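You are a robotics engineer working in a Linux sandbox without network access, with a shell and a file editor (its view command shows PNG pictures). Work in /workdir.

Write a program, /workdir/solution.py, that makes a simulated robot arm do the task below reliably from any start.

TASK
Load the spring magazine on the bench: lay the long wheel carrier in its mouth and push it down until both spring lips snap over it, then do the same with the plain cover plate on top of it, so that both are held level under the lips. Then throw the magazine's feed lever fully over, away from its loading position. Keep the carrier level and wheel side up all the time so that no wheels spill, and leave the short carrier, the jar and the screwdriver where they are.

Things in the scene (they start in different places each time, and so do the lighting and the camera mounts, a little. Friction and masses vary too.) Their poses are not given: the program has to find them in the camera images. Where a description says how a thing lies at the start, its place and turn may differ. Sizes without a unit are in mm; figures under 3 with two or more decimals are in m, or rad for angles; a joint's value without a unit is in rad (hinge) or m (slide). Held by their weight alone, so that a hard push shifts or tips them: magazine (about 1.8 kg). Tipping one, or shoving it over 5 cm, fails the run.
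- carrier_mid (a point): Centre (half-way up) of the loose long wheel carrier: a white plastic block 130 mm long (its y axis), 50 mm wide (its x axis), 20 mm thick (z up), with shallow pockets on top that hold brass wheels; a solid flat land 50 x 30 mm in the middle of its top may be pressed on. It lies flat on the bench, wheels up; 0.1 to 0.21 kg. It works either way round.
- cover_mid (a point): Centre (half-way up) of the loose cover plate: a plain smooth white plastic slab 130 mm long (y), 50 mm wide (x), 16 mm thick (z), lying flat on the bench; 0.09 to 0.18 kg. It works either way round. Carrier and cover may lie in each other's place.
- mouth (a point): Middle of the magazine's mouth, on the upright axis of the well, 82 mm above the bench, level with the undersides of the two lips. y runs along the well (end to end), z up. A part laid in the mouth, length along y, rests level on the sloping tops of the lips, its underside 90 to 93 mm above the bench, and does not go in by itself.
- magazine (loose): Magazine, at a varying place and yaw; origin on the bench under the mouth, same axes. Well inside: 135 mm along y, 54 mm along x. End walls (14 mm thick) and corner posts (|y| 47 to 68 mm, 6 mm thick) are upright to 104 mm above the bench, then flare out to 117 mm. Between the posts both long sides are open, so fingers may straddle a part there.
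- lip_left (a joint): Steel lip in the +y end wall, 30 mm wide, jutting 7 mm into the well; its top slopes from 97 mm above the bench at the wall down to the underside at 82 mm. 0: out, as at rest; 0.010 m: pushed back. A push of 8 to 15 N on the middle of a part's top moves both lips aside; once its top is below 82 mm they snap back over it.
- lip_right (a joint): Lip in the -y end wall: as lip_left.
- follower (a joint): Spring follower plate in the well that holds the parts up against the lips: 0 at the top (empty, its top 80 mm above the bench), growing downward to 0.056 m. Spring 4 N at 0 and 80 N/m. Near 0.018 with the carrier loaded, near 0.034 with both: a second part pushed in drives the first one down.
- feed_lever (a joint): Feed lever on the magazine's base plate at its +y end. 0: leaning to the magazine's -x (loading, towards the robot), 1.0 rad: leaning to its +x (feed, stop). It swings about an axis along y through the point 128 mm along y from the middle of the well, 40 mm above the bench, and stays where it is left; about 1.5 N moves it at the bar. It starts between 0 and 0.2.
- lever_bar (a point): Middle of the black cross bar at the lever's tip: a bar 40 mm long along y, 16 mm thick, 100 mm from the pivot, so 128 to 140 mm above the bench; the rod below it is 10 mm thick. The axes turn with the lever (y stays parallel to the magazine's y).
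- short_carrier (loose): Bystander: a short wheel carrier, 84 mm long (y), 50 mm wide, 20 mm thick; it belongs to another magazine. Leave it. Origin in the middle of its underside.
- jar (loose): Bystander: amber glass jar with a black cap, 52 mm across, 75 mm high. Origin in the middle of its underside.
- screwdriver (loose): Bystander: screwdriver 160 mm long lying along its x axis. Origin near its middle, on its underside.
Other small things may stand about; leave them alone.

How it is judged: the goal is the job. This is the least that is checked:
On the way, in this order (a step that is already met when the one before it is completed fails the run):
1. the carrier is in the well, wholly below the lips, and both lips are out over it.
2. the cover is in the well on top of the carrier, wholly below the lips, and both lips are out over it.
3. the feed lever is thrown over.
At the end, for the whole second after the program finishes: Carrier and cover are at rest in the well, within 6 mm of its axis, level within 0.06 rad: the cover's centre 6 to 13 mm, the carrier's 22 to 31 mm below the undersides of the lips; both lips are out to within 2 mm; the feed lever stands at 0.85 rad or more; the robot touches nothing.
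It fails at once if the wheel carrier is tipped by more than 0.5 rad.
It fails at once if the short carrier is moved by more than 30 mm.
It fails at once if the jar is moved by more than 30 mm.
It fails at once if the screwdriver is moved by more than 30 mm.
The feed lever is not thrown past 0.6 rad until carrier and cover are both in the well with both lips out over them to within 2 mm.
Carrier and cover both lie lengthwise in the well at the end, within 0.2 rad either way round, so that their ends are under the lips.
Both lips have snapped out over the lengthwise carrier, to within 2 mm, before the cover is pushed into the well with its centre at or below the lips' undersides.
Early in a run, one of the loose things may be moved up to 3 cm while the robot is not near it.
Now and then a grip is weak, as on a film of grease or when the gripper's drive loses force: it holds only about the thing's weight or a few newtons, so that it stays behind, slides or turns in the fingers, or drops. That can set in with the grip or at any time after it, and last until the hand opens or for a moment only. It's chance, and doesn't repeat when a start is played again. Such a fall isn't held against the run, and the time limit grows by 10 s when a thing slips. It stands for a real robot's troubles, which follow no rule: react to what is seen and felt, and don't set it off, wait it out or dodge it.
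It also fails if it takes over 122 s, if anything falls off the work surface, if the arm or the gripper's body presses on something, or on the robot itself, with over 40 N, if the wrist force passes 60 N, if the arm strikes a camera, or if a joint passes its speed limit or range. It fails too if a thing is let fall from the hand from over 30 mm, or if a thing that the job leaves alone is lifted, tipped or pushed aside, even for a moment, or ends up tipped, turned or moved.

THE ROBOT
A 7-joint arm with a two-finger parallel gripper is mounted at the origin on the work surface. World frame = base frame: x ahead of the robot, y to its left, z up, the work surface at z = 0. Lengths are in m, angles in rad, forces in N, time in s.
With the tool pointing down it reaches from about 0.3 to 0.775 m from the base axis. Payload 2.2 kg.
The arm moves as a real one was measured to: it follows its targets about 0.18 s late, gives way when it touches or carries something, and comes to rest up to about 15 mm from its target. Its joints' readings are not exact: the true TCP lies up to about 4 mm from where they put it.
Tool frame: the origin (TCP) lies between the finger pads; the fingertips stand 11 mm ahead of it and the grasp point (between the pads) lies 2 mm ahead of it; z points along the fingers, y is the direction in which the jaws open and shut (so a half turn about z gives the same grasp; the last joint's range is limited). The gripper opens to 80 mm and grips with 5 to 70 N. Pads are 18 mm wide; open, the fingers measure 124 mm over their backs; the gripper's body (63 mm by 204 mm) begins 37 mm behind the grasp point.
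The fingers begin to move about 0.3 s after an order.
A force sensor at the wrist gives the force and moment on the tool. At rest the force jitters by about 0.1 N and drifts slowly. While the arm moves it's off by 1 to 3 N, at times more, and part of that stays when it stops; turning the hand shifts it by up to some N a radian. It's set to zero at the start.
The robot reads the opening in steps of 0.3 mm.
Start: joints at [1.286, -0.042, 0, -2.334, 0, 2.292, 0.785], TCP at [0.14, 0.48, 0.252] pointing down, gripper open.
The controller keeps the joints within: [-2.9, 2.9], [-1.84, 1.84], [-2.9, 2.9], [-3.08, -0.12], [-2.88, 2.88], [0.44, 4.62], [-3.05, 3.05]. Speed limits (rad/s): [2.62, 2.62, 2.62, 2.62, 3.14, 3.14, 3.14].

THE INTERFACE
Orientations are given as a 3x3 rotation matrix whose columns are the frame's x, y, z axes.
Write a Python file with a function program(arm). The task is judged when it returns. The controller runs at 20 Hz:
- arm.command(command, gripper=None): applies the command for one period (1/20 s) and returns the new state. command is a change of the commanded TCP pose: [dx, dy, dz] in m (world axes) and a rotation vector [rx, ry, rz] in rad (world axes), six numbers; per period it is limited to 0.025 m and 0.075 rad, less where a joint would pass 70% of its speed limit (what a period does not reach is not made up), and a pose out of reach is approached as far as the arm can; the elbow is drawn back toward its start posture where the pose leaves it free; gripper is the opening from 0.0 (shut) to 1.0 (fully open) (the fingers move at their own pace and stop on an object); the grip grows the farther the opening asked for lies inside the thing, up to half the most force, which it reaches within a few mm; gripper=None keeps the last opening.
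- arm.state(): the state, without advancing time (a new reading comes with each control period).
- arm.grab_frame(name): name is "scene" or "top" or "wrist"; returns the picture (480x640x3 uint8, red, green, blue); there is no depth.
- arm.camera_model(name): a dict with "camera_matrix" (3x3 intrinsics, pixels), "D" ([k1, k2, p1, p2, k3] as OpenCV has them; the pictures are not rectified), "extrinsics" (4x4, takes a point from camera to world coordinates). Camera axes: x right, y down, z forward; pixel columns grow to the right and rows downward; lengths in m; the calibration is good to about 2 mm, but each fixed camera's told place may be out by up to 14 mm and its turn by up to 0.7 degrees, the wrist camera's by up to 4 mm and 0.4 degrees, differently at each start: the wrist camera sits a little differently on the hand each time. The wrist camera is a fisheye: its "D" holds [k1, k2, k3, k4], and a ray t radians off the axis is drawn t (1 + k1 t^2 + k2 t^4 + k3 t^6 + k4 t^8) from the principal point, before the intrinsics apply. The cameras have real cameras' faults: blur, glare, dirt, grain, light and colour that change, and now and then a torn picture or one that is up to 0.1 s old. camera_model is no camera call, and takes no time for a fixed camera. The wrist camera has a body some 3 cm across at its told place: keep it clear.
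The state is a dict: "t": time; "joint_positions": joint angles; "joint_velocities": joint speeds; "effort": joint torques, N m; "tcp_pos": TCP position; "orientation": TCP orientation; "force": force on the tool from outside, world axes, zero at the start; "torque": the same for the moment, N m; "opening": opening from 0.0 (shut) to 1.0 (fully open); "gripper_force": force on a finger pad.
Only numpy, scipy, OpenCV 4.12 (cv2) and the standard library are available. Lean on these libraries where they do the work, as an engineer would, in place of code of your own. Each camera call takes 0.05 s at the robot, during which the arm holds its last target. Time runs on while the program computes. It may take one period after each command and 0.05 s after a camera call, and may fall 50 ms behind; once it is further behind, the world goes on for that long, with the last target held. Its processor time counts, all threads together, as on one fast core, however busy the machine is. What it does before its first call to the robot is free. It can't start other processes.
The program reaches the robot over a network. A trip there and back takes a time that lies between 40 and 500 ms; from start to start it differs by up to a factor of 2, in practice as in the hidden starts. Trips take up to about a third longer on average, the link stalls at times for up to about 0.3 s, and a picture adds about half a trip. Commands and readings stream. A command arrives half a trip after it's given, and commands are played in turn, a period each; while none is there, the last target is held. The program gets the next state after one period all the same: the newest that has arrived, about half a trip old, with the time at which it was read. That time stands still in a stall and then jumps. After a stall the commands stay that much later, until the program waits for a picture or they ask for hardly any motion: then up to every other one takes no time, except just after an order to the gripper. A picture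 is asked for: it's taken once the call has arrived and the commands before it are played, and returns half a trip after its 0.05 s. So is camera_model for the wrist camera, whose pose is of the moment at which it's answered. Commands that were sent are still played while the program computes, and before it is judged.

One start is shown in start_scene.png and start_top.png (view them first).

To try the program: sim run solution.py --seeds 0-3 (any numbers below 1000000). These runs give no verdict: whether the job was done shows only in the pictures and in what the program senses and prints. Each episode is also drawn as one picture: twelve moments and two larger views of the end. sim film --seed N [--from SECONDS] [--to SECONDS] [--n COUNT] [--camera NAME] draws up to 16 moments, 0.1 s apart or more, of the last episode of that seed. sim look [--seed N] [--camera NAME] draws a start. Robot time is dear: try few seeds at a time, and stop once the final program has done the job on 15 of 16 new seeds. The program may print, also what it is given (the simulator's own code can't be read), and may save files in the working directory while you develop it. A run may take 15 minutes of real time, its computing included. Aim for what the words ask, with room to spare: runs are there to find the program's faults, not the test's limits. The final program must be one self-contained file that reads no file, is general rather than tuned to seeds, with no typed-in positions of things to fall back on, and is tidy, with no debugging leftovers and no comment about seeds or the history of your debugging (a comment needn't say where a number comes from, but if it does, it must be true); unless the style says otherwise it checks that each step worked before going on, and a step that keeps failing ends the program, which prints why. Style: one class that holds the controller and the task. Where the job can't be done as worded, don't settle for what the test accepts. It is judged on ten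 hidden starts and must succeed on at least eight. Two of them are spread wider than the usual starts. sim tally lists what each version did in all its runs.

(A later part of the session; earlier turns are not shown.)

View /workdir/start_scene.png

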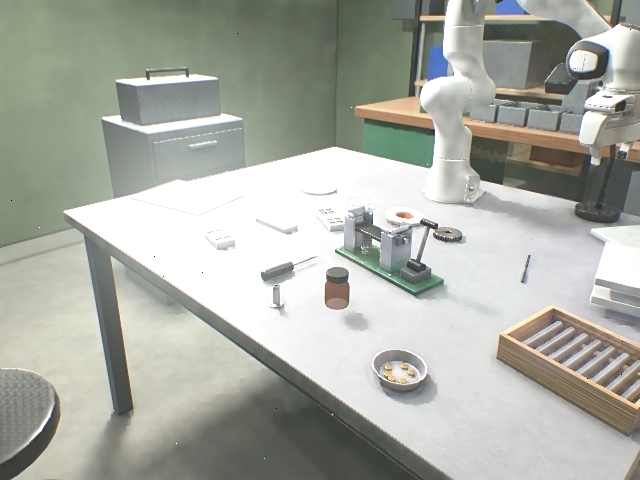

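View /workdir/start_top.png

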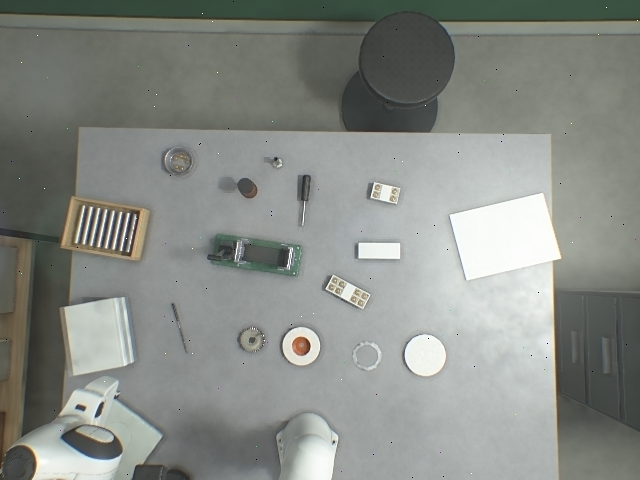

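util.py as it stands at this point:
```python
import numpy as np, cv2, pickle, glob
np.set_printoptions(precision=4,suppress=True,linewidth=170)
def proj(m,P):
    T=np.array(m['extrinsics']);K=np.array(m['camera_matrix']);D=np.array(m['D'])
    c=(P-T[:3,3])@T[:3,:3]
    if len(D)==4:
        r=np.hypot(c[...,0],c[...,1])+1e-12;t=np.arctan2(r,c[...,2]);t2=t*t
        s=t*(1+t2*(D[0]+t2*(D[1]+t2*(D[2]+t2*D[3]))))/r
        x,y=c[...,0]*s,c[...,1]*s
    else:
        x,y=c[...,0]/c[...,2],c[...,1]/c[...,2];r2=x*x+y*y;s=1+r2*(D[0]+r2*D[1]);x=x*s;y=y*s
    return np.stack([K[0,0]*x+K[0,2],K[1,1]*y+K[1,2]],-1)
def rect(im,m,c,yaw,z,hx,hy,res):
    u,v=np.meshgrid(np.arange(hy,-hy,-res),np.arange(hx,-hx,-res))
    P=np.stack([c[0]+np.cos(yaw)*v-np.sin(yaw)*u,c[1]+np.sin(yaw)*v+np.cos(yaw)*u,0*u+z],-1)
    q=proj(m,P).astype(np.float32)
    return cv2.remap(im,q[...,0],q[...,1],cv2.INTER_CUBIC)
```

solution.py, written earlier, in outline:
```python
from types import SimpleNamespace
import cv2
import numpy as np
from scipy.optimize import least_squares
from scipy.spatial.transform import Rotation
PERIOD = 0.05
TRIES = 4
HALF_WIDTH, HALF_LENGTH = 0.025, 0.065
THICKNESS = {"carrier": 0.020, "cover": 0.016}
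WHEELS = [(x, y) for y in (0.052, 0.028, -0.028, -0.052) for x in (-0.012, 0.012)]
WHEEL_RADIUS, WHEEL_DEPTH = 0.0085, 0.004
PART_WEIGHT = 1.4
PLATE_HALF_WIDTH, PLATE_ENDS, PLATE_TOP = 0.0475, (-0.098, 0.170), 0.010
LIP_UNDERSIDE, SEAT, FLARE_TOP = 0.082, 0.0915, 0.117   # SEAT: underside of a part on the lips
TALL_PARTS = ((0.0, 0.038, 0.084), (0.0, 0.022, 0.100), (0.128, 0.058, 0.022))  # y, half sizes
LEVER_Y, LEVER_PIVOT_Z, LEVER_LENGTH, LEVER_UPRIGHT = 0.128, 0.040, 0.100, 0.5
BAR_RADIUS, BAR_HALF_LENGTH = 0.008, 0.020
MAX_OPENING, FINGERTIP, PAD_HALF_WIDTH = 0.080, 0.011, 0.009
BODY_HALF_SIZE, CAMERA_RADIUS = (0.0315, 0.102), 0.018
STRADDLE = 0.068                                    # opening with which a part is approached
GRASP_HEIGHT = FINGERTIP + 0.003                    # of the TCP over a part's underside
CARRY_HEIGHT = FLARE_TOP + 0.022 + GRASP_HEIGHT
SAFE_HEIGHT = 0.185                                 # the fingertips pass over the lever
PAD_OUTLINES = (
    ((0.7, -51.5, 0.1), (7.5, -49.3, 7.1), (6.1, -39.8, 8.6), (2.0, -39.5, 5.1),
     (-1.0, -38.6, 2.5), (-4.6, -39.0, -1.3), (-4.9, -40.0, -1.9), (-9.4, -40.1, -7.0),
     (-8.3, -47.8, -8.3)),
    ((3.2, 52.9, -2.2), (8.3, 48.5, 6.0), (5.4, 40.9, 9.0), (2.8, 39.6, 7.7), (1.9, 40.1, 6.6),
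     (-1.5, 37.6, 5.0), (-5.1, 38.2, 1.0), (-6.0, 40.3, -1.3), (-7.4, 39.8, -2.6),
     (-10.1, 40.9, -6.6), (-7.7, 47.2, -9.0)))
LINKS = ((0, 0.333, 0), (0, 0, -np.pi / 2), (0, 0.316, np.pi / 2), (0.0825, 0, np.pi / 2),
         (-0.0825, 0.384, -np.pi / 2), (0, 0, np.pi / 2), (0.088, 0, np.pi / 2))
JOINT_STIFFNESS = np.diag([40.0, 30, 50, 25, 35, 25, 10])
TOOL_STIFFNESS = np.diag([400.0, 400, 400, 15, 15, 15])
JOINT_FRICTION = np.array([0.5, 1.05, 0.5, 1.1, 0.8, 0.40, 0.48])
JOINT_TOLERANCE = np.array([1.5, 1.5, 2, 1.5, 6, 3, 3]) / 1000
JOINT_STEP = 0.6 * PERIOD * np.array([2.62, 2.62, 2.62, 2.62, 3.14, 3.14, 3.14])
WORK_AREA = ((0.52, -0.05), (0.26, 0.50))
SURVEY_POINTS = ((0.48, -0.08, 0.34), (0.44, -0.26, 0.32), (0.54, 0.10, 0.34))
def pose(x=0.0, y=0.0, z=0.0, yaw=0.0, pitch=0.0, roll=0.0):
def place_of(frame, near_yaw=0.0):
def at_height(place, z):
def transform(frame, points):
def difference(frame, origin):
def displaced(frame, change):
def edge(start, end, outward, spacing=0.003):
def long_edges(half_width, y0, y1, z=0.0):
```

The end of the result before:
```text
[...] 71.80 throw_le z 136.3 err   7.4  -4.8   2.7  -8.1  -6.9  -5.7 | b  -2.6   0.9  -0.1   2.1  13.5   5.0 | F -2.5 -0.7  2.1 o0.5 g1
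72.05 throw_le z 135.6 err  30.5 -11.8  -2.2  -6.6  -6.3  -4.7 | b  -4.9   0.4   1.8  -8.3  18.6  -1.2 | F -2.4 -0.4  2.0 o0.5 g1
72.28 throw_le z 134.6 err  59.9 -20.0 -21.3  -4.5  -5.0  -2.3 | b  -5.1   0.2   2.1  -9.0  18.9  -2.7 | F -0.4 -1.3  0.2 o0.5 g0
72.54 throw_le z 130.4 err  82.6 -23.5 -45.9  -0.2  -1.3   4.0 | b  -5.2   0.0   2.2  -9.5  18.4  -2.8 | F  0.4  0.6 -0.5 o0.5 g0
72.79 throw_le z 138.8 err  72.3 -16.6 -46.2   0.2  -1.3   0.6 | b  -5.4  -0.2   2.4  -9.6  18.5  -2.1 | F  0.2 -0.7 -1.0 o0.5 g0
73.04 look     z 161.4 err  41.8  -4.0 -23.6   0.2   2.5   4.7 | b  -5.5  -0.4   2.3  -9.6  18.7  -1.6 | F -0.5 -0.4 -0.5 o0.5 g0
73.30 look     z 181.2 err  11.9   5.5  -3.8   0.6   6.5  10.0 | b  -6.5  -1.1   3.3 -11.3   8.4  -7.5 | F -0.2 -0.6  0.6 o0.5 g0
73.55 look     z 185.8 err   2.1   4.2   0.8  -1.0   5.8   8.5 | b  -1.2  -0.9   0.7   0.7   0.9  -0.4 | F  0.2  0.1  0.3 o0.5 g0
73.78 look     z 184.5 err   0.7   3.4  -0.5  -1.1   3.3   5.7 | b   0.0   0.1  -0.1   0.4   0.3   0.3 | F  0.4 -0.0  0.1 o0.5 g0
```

```bash
cd /workdir; (for s in $(seq 31 130); do f=$(sim look --seed $s --camera top | awk '{print $2}'); mv $f tops/$s.png; done); cat > stats.py <<'EOF'
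from util import *
import solution as S,os
log,shots=pickle.load(open('data/sv_13.pkl','rb'));m=shots[0][2]
L=S.MagazineLoader.__new__(S.MagazineLoader);L.project=lambda v,P:proj(m,P)
L.mount=S.pose(-0.019,0.081,0.082);L.goal=np.zeros(6)
rows=[]
for s in range(1,131):
    im=cv2.medianBlur(cv2.imread(f'tops/{s}.png'),3)[...,::-1];v=L.make_view(im,None)
    L.magazine,sm=L.search_bench(v,'magazine',(0.58,0.12),(0.2,0.2))
    r=[s,sm,*S.place_of(L.magazine)[[0,1,3]]]
    for k in ('carrier','cover'):
        P,sc=L.search_bench(v,k,(0.52,-0.25),(0.22,0.28));g=L.grasp_place(P)
        r+=[sc,*g[:2],*L.clearance(g)]
    rows.append(r)
R=np.array(rows);np.save('stats.npy',R)
print(np.percentile(R,[0,3,50,97,100],axis=0))
print(R[((R[:,8]<0.025)&(R[:,5]>.4))|((R[:,13]<0.025)&(R[:,10]>.4))])
EOF
python3 stats.py
```

```text
[[  1.       0.2705   0.427   -0.069   -0.3665   0.3132   0.307   -0.43     0.       0.0084   0.3953   0.388   -0.448    0.       0.0108]
 [  4.87     0.3132   0.4446  -0.0398  -0.3665   0.6128   0.388   -0.403    0.0203   0.0397   0.602    0.409   -0.4218   0.0162   0.0327]
 [ 65.5      0.49     0.571    0.12    -0.1047   0.8782   0.5245  -0.2425   0.19     0.2037   0.9771   0.523   -0.2215   0.1697   0.1906]
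 [126.13     0.5894   0.685    0.2378   0.2094   0.9431   0.6502  -0.0542   0.3808   0.3909   0.9884   0.673   -0.049    0.3821   0.4165]
 [130.       0.6517   0.706    0.258    0.2094   0.9615   0.685    0.017    0.5085   0.4478   0.9898   0.7     -0.04     0.4701   0.49  ]]
[[ 22.       0.4773   0.616    0.018    0.0524   0.6914   0.442   -0.277    0.1846   0.1521   0.9884   0.499   -0.151    0.0146   0.15  ]
 [ 24.       0.5326   0.478    0.009   -0.1047   0.9214   0.55    -0.208    0.0243   0.0825   0.9794   0.475   -0.403    0.2079   0.2419]
 [ 27.       0.5205   0.685   -0.015   -0.2094   0.9432   0.508   -0.1      0.0196   0.152    0.9812   0.568   -0.223    0.0325   0.1276]
 [ 30.       0.4595   0.442    0.       0.       0.8791   0.505   -0.208    0.0172   0.1033   0.9898   0.637   -0.247    0.1228   0.1592]
 [ 31.       0.51     0.571    0.135   -0.2094   0.8959   0.565   -0.193    0.1389   0.1423   0.9786   0.52    -0.049    0.       0.095 ]
 [ 38.       0.5805   0.604    0.144    0.       0.9177   0.451   -0.385    0.3599   0.3901   0.9811   0.502   -0.049    0.0165   0.1123]
 [ 39.       0.2705   0.601    0.084   -0.2094   0.8125   0.457   -0.391    0.2904   0.3263   0.944    0.553   -0.109    0.       0.0936]
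 [ 45.       0.3877   0.502   -0.006    0.1047   0.8067   0.61    -0.157    0.       0.0512   0.9086   0.514   -0.277    0.0653   0.1738]
 [ 72.       0.3717   0.577    0.039   -0.3142   0.7573   0.448   -0.103    0.       0.097    0.9662   0.568   -0.199    0.0792   0.0762]
 [ 80.       0.4895   0.571   -0.039    0.       0.9141   0.571   -0.298    0.0542   0.1316   0.9843   0.463   -0.208    0.005    0.1379]
 [ 94.       0.5628   0.547    0.156   -0.3665   0.9138   0.589   -0.061    0.0242   0.0747   0.9807   0.55    -0.223    0.1849   0.1993]
 [121.       0.5105   0.631    0.003    0.       0.9112   0.502   -0.154    0.0228   0.0948   0.9818   0.433   -0.352    0.2129   0.2669]
 [127.       0.4418   0.523    0.156    0.1571   0.8528   0.595   -0.055    0.0204   0.0984   0.9666   0.52    -0.289    0.3097   0.2473]]
```

```bash
cd /workdir; python3 -c "
import cv2,numpy as np
im=[cv2.resize(cv2.imread(f'tops/{i}.png')[150:350,220:460],None,fx=2,fy=2,interpolation=cv2.INTER_CUBIC) for i in (31,39,45,72,80,38,22,30)]
cv2.imwrite('m.png',np.vstack([np.hstack(im[i:i+4]) for i in (0,4)]))
R=np.load('stats.npy');np.set_printoptions(precision=3,suppress=True)
print(np.sort(np.r_[np.hypot(*(R[:,6:8]-R[:,2:4]).T),np.hypot(*(R[:,11:13]-R[:,2:4]).T)])[:20]);print(np.sort(np.hypot(*(R[:,6:8]-R[:,11:13]).T))[:20])
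im=[cv2.imread(f'tops/{i}.png')[150:370,260:500] for i in range(31,79)]
cv2.imwrite('m2.png',np.vstack([np.hstack(im[i:i+8]) for i in range(0,48,8)]))
"
```

View /workdir/m.png

View /workdir/m2.png

```text
[0.168 0.174 0.18  0.186 0.191 0.192 0.196 0.198 0.199 0.201 0.201 0.203
 0.206 0.21  0.21  0.212 0.212 0.213 0.213 0.217]
[0.099 0.105 0.105 0.106 0.122 0.123 0.123 0.124 0.131 0.132 0.135 0.135
 0.135 0.137 0.137 0.137 0.138 0.138 0.138 0.138]
```

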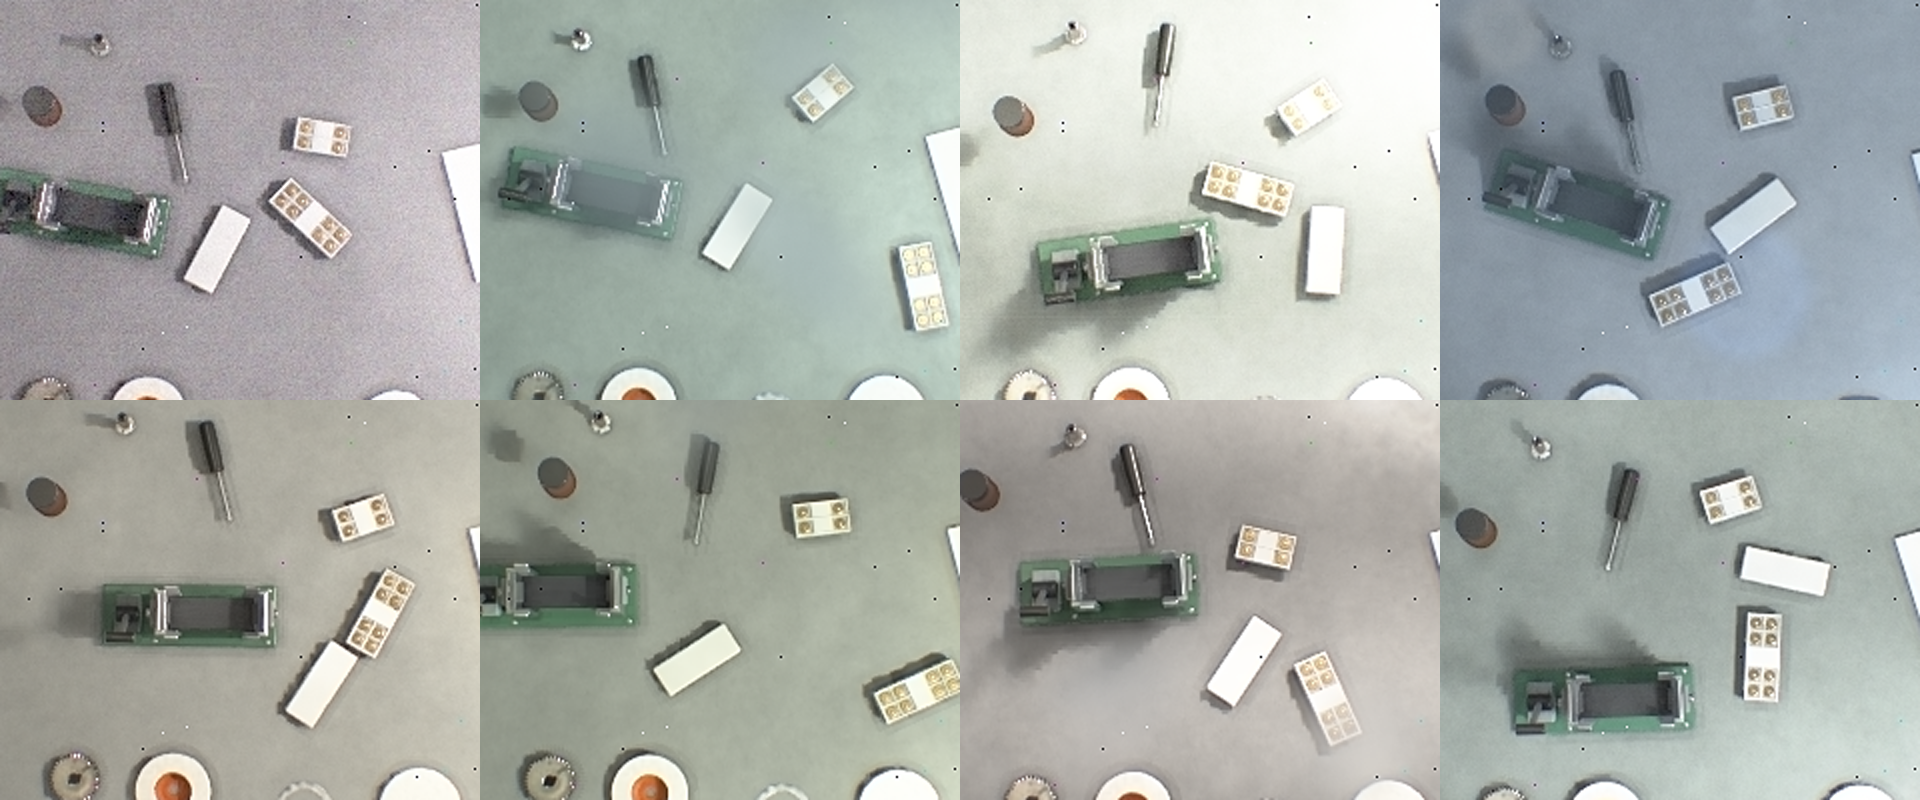

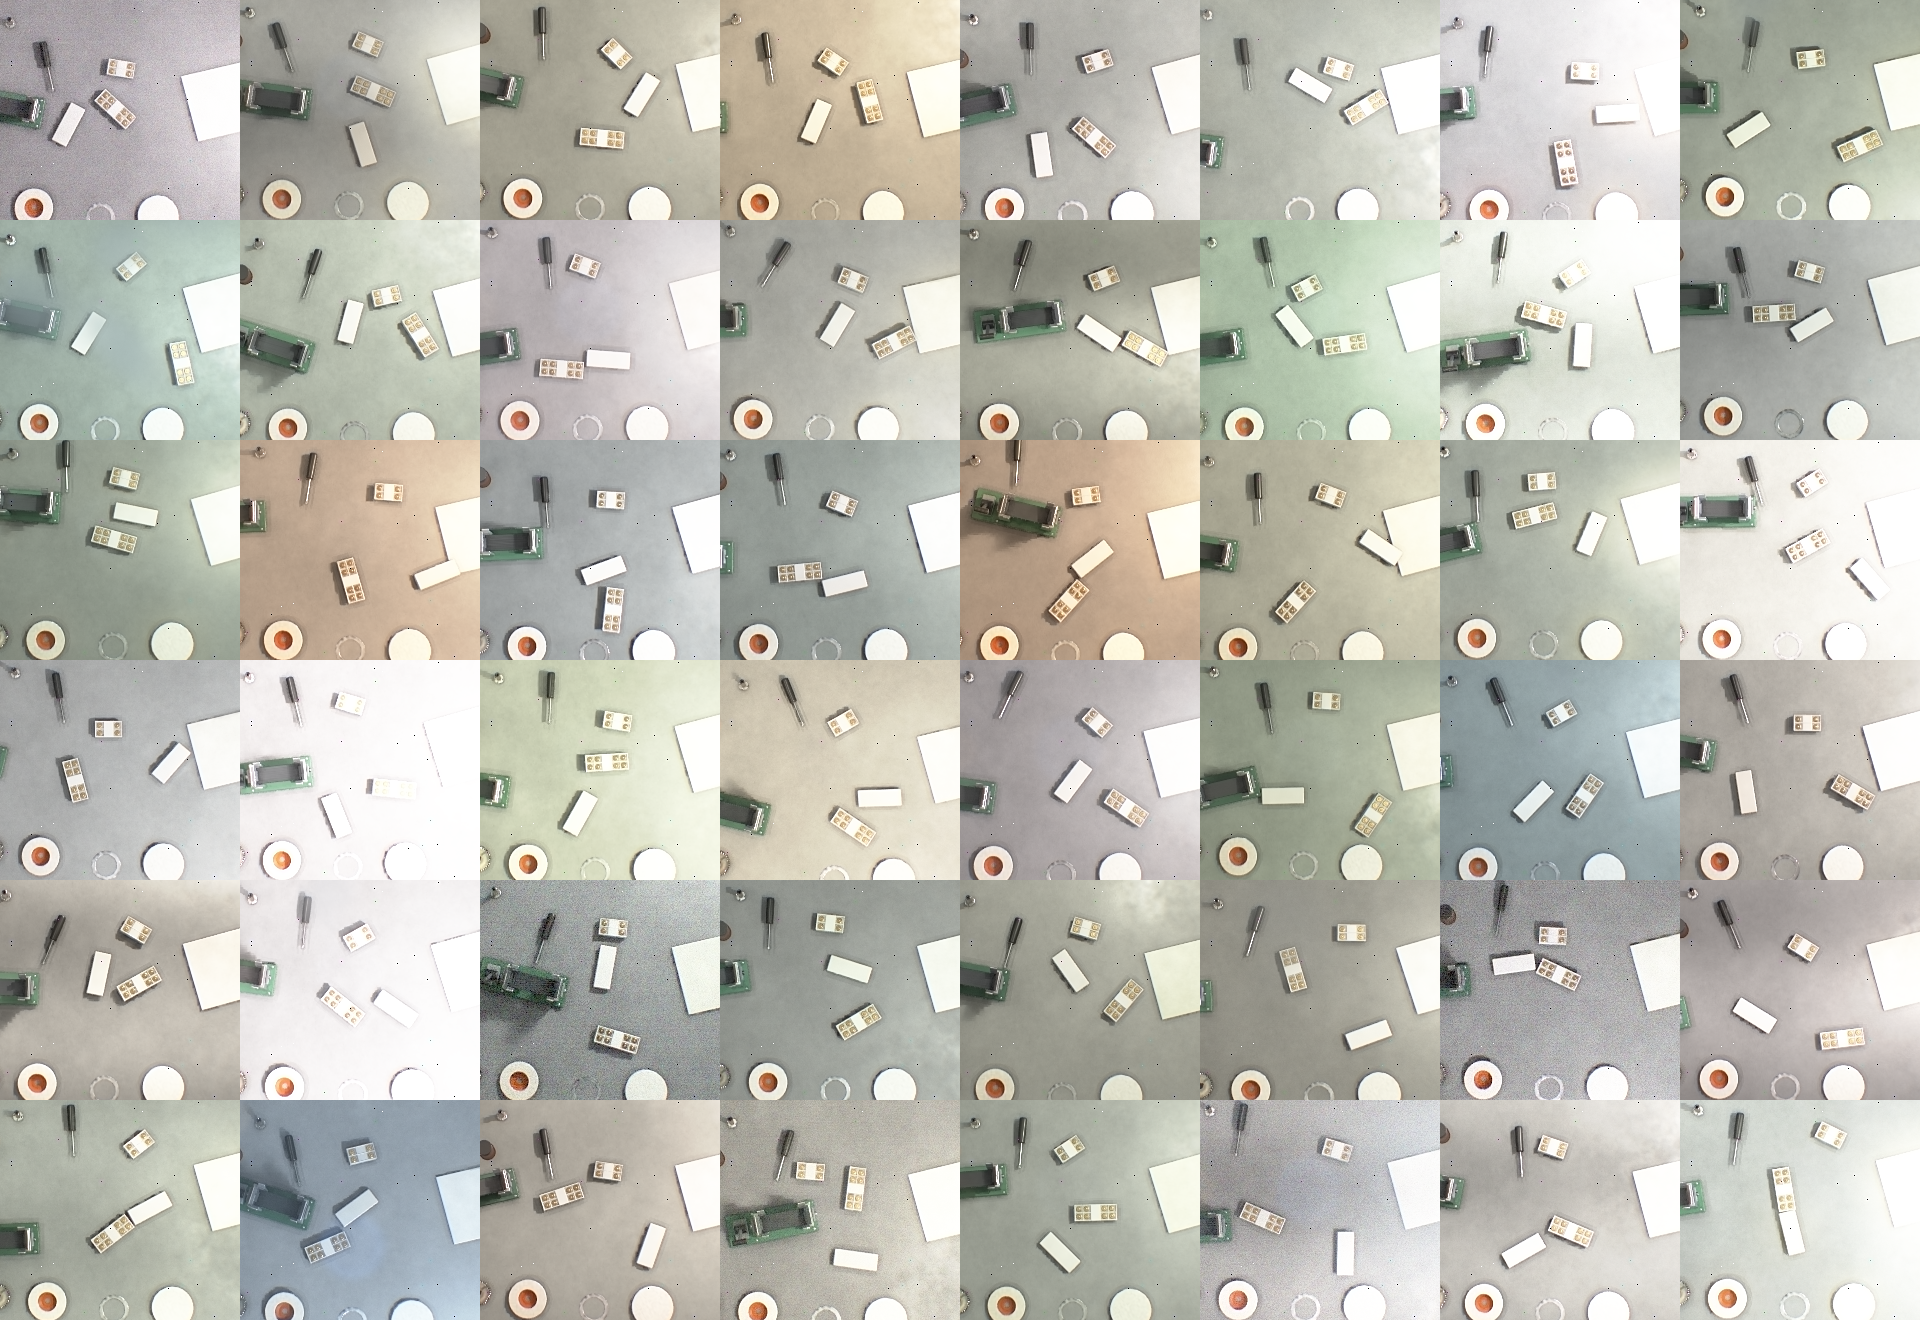

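```bash
cd /workdir; cat > cal2.py <<'EOF'
from util import *
import solution as S
for R,DEP in ((0.0085,0.004),(0.0085,0.005),(0.0085,0.006),(0.008,0.005),(0.009,0.006)):
  S.WHEEL_RADIUS=R;S.WHEEL_DEPTH=DEP;out=[]
  for f in ('s7_0','s9_0','s25_0','s18_0','s13_1'):
    d=pickle.load(open(f'data/{f}.pkl','rb'))
    L=S.MagazineLoader.__new__(S.MagazineLoader);L.mount=d['mount'];L.intrinsics=d['K'];L.distortion=d['D']
    N={(n[0],n[1]):n[2] for n in d['notes']};r=[]
    gz=[l for l in d['log'] if l[4]['gripper_force']>20][0][3]
    for key,W in ((('bench',1),S.WHEELS),(('hand',2),S.WHEELS[:4]),(('mag-part',4),S.WHEELS[:6])):
        sh=d['shots'][key[1]];v=L.make_view(sh['picture'],sh['hand']);P=N[key]
        x,s=L.fit(v,v.brass,S.wheel_rims(W),lambda *a:P@S.pose(*a),[0]*4,[.005]*3+[.03]);Q=P@S.pose(*x)
        if key[0]=='hand': Q=S.pose(*gz)@np.linalg.inv(sh['hand'])@Q; r+=[*(np.linalg.inv(B)@Q)[:2,3]*1e3]
        else: B=Q
        r+=[Q[2,3]*1e3-(82 if key[1]==4 else 20),s.mean()]
    out.append(r+[N[('bench',5)][2,3]*1e3-16,N[('magazine',4)][2,3]*1e3,N[('mag-part',8)][2,3]*1e3-82])
  print(R,DEP,'bench z,share | dx dy hand z,share | latched z,share | cover z, mag z, cover latched');print(np.round(out,2) if DEP==.004 else np.round(np.mean(out,0),2))
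EOF
python3 cal2.py
```

```text
0.0085 0.004 bench z,share | dx dy hand z,share | latched z,share | cover z, mag z, cover latched
[[-1.29  0.88  0.77  1.47  2.79  0.92  0.62  0.89  0.66  1.15 -1.34]
 [-2.86  0.78 -0.15  1.24  1.42  0.95  0.33  0.96  1.42  3.58 -0.12]
 [-0.34  0.93 -1.19  1.46  2.04  0.8   0.8   0.89  0.83  1.61 26.23]
 [-1.14  0.8  -0.09  0.57  3.05  0.94  0.19  0.98  0.69  2.88 -1.01]
 [ 1.29  0.9   1.33  2.16  1.9   0.97 -0.32  0.93  1.33  1.55 -0.61]]
0.0085 0.005 bench z,share | dx dy hand z,share | latched z,share | cover z, mag z, cover latched
[0.2  0.86 0.15 1.35 3.23 0.92 1.28 0.92 0.99 2.15 4.63]
0.0085 0.006 bench z,share | dx dy hand z,share | latched z,share | cover z, mag z, cover latched
[1.09 0.85 0.15 1.37 4.19 0.92 2.25 0.92 0.99 2.15 4.63]
0.008 0.005 bench z,share | dx dy hand z,share | latched z,share | cover z, mag z, cover latched
[ 1.14  0.91 -0.21  1.44  5.07  0.58  3.17  0.78  0.99  2.15  4.63]
0.009 0.006 bench z,share | dx dy hand z,share | latched z,share | cover z, mag z, cover latched
[-0.42  0.66  0.2   1.48  2.66  0.84  0.67  0.88  0.99  2.15  4.63]
```

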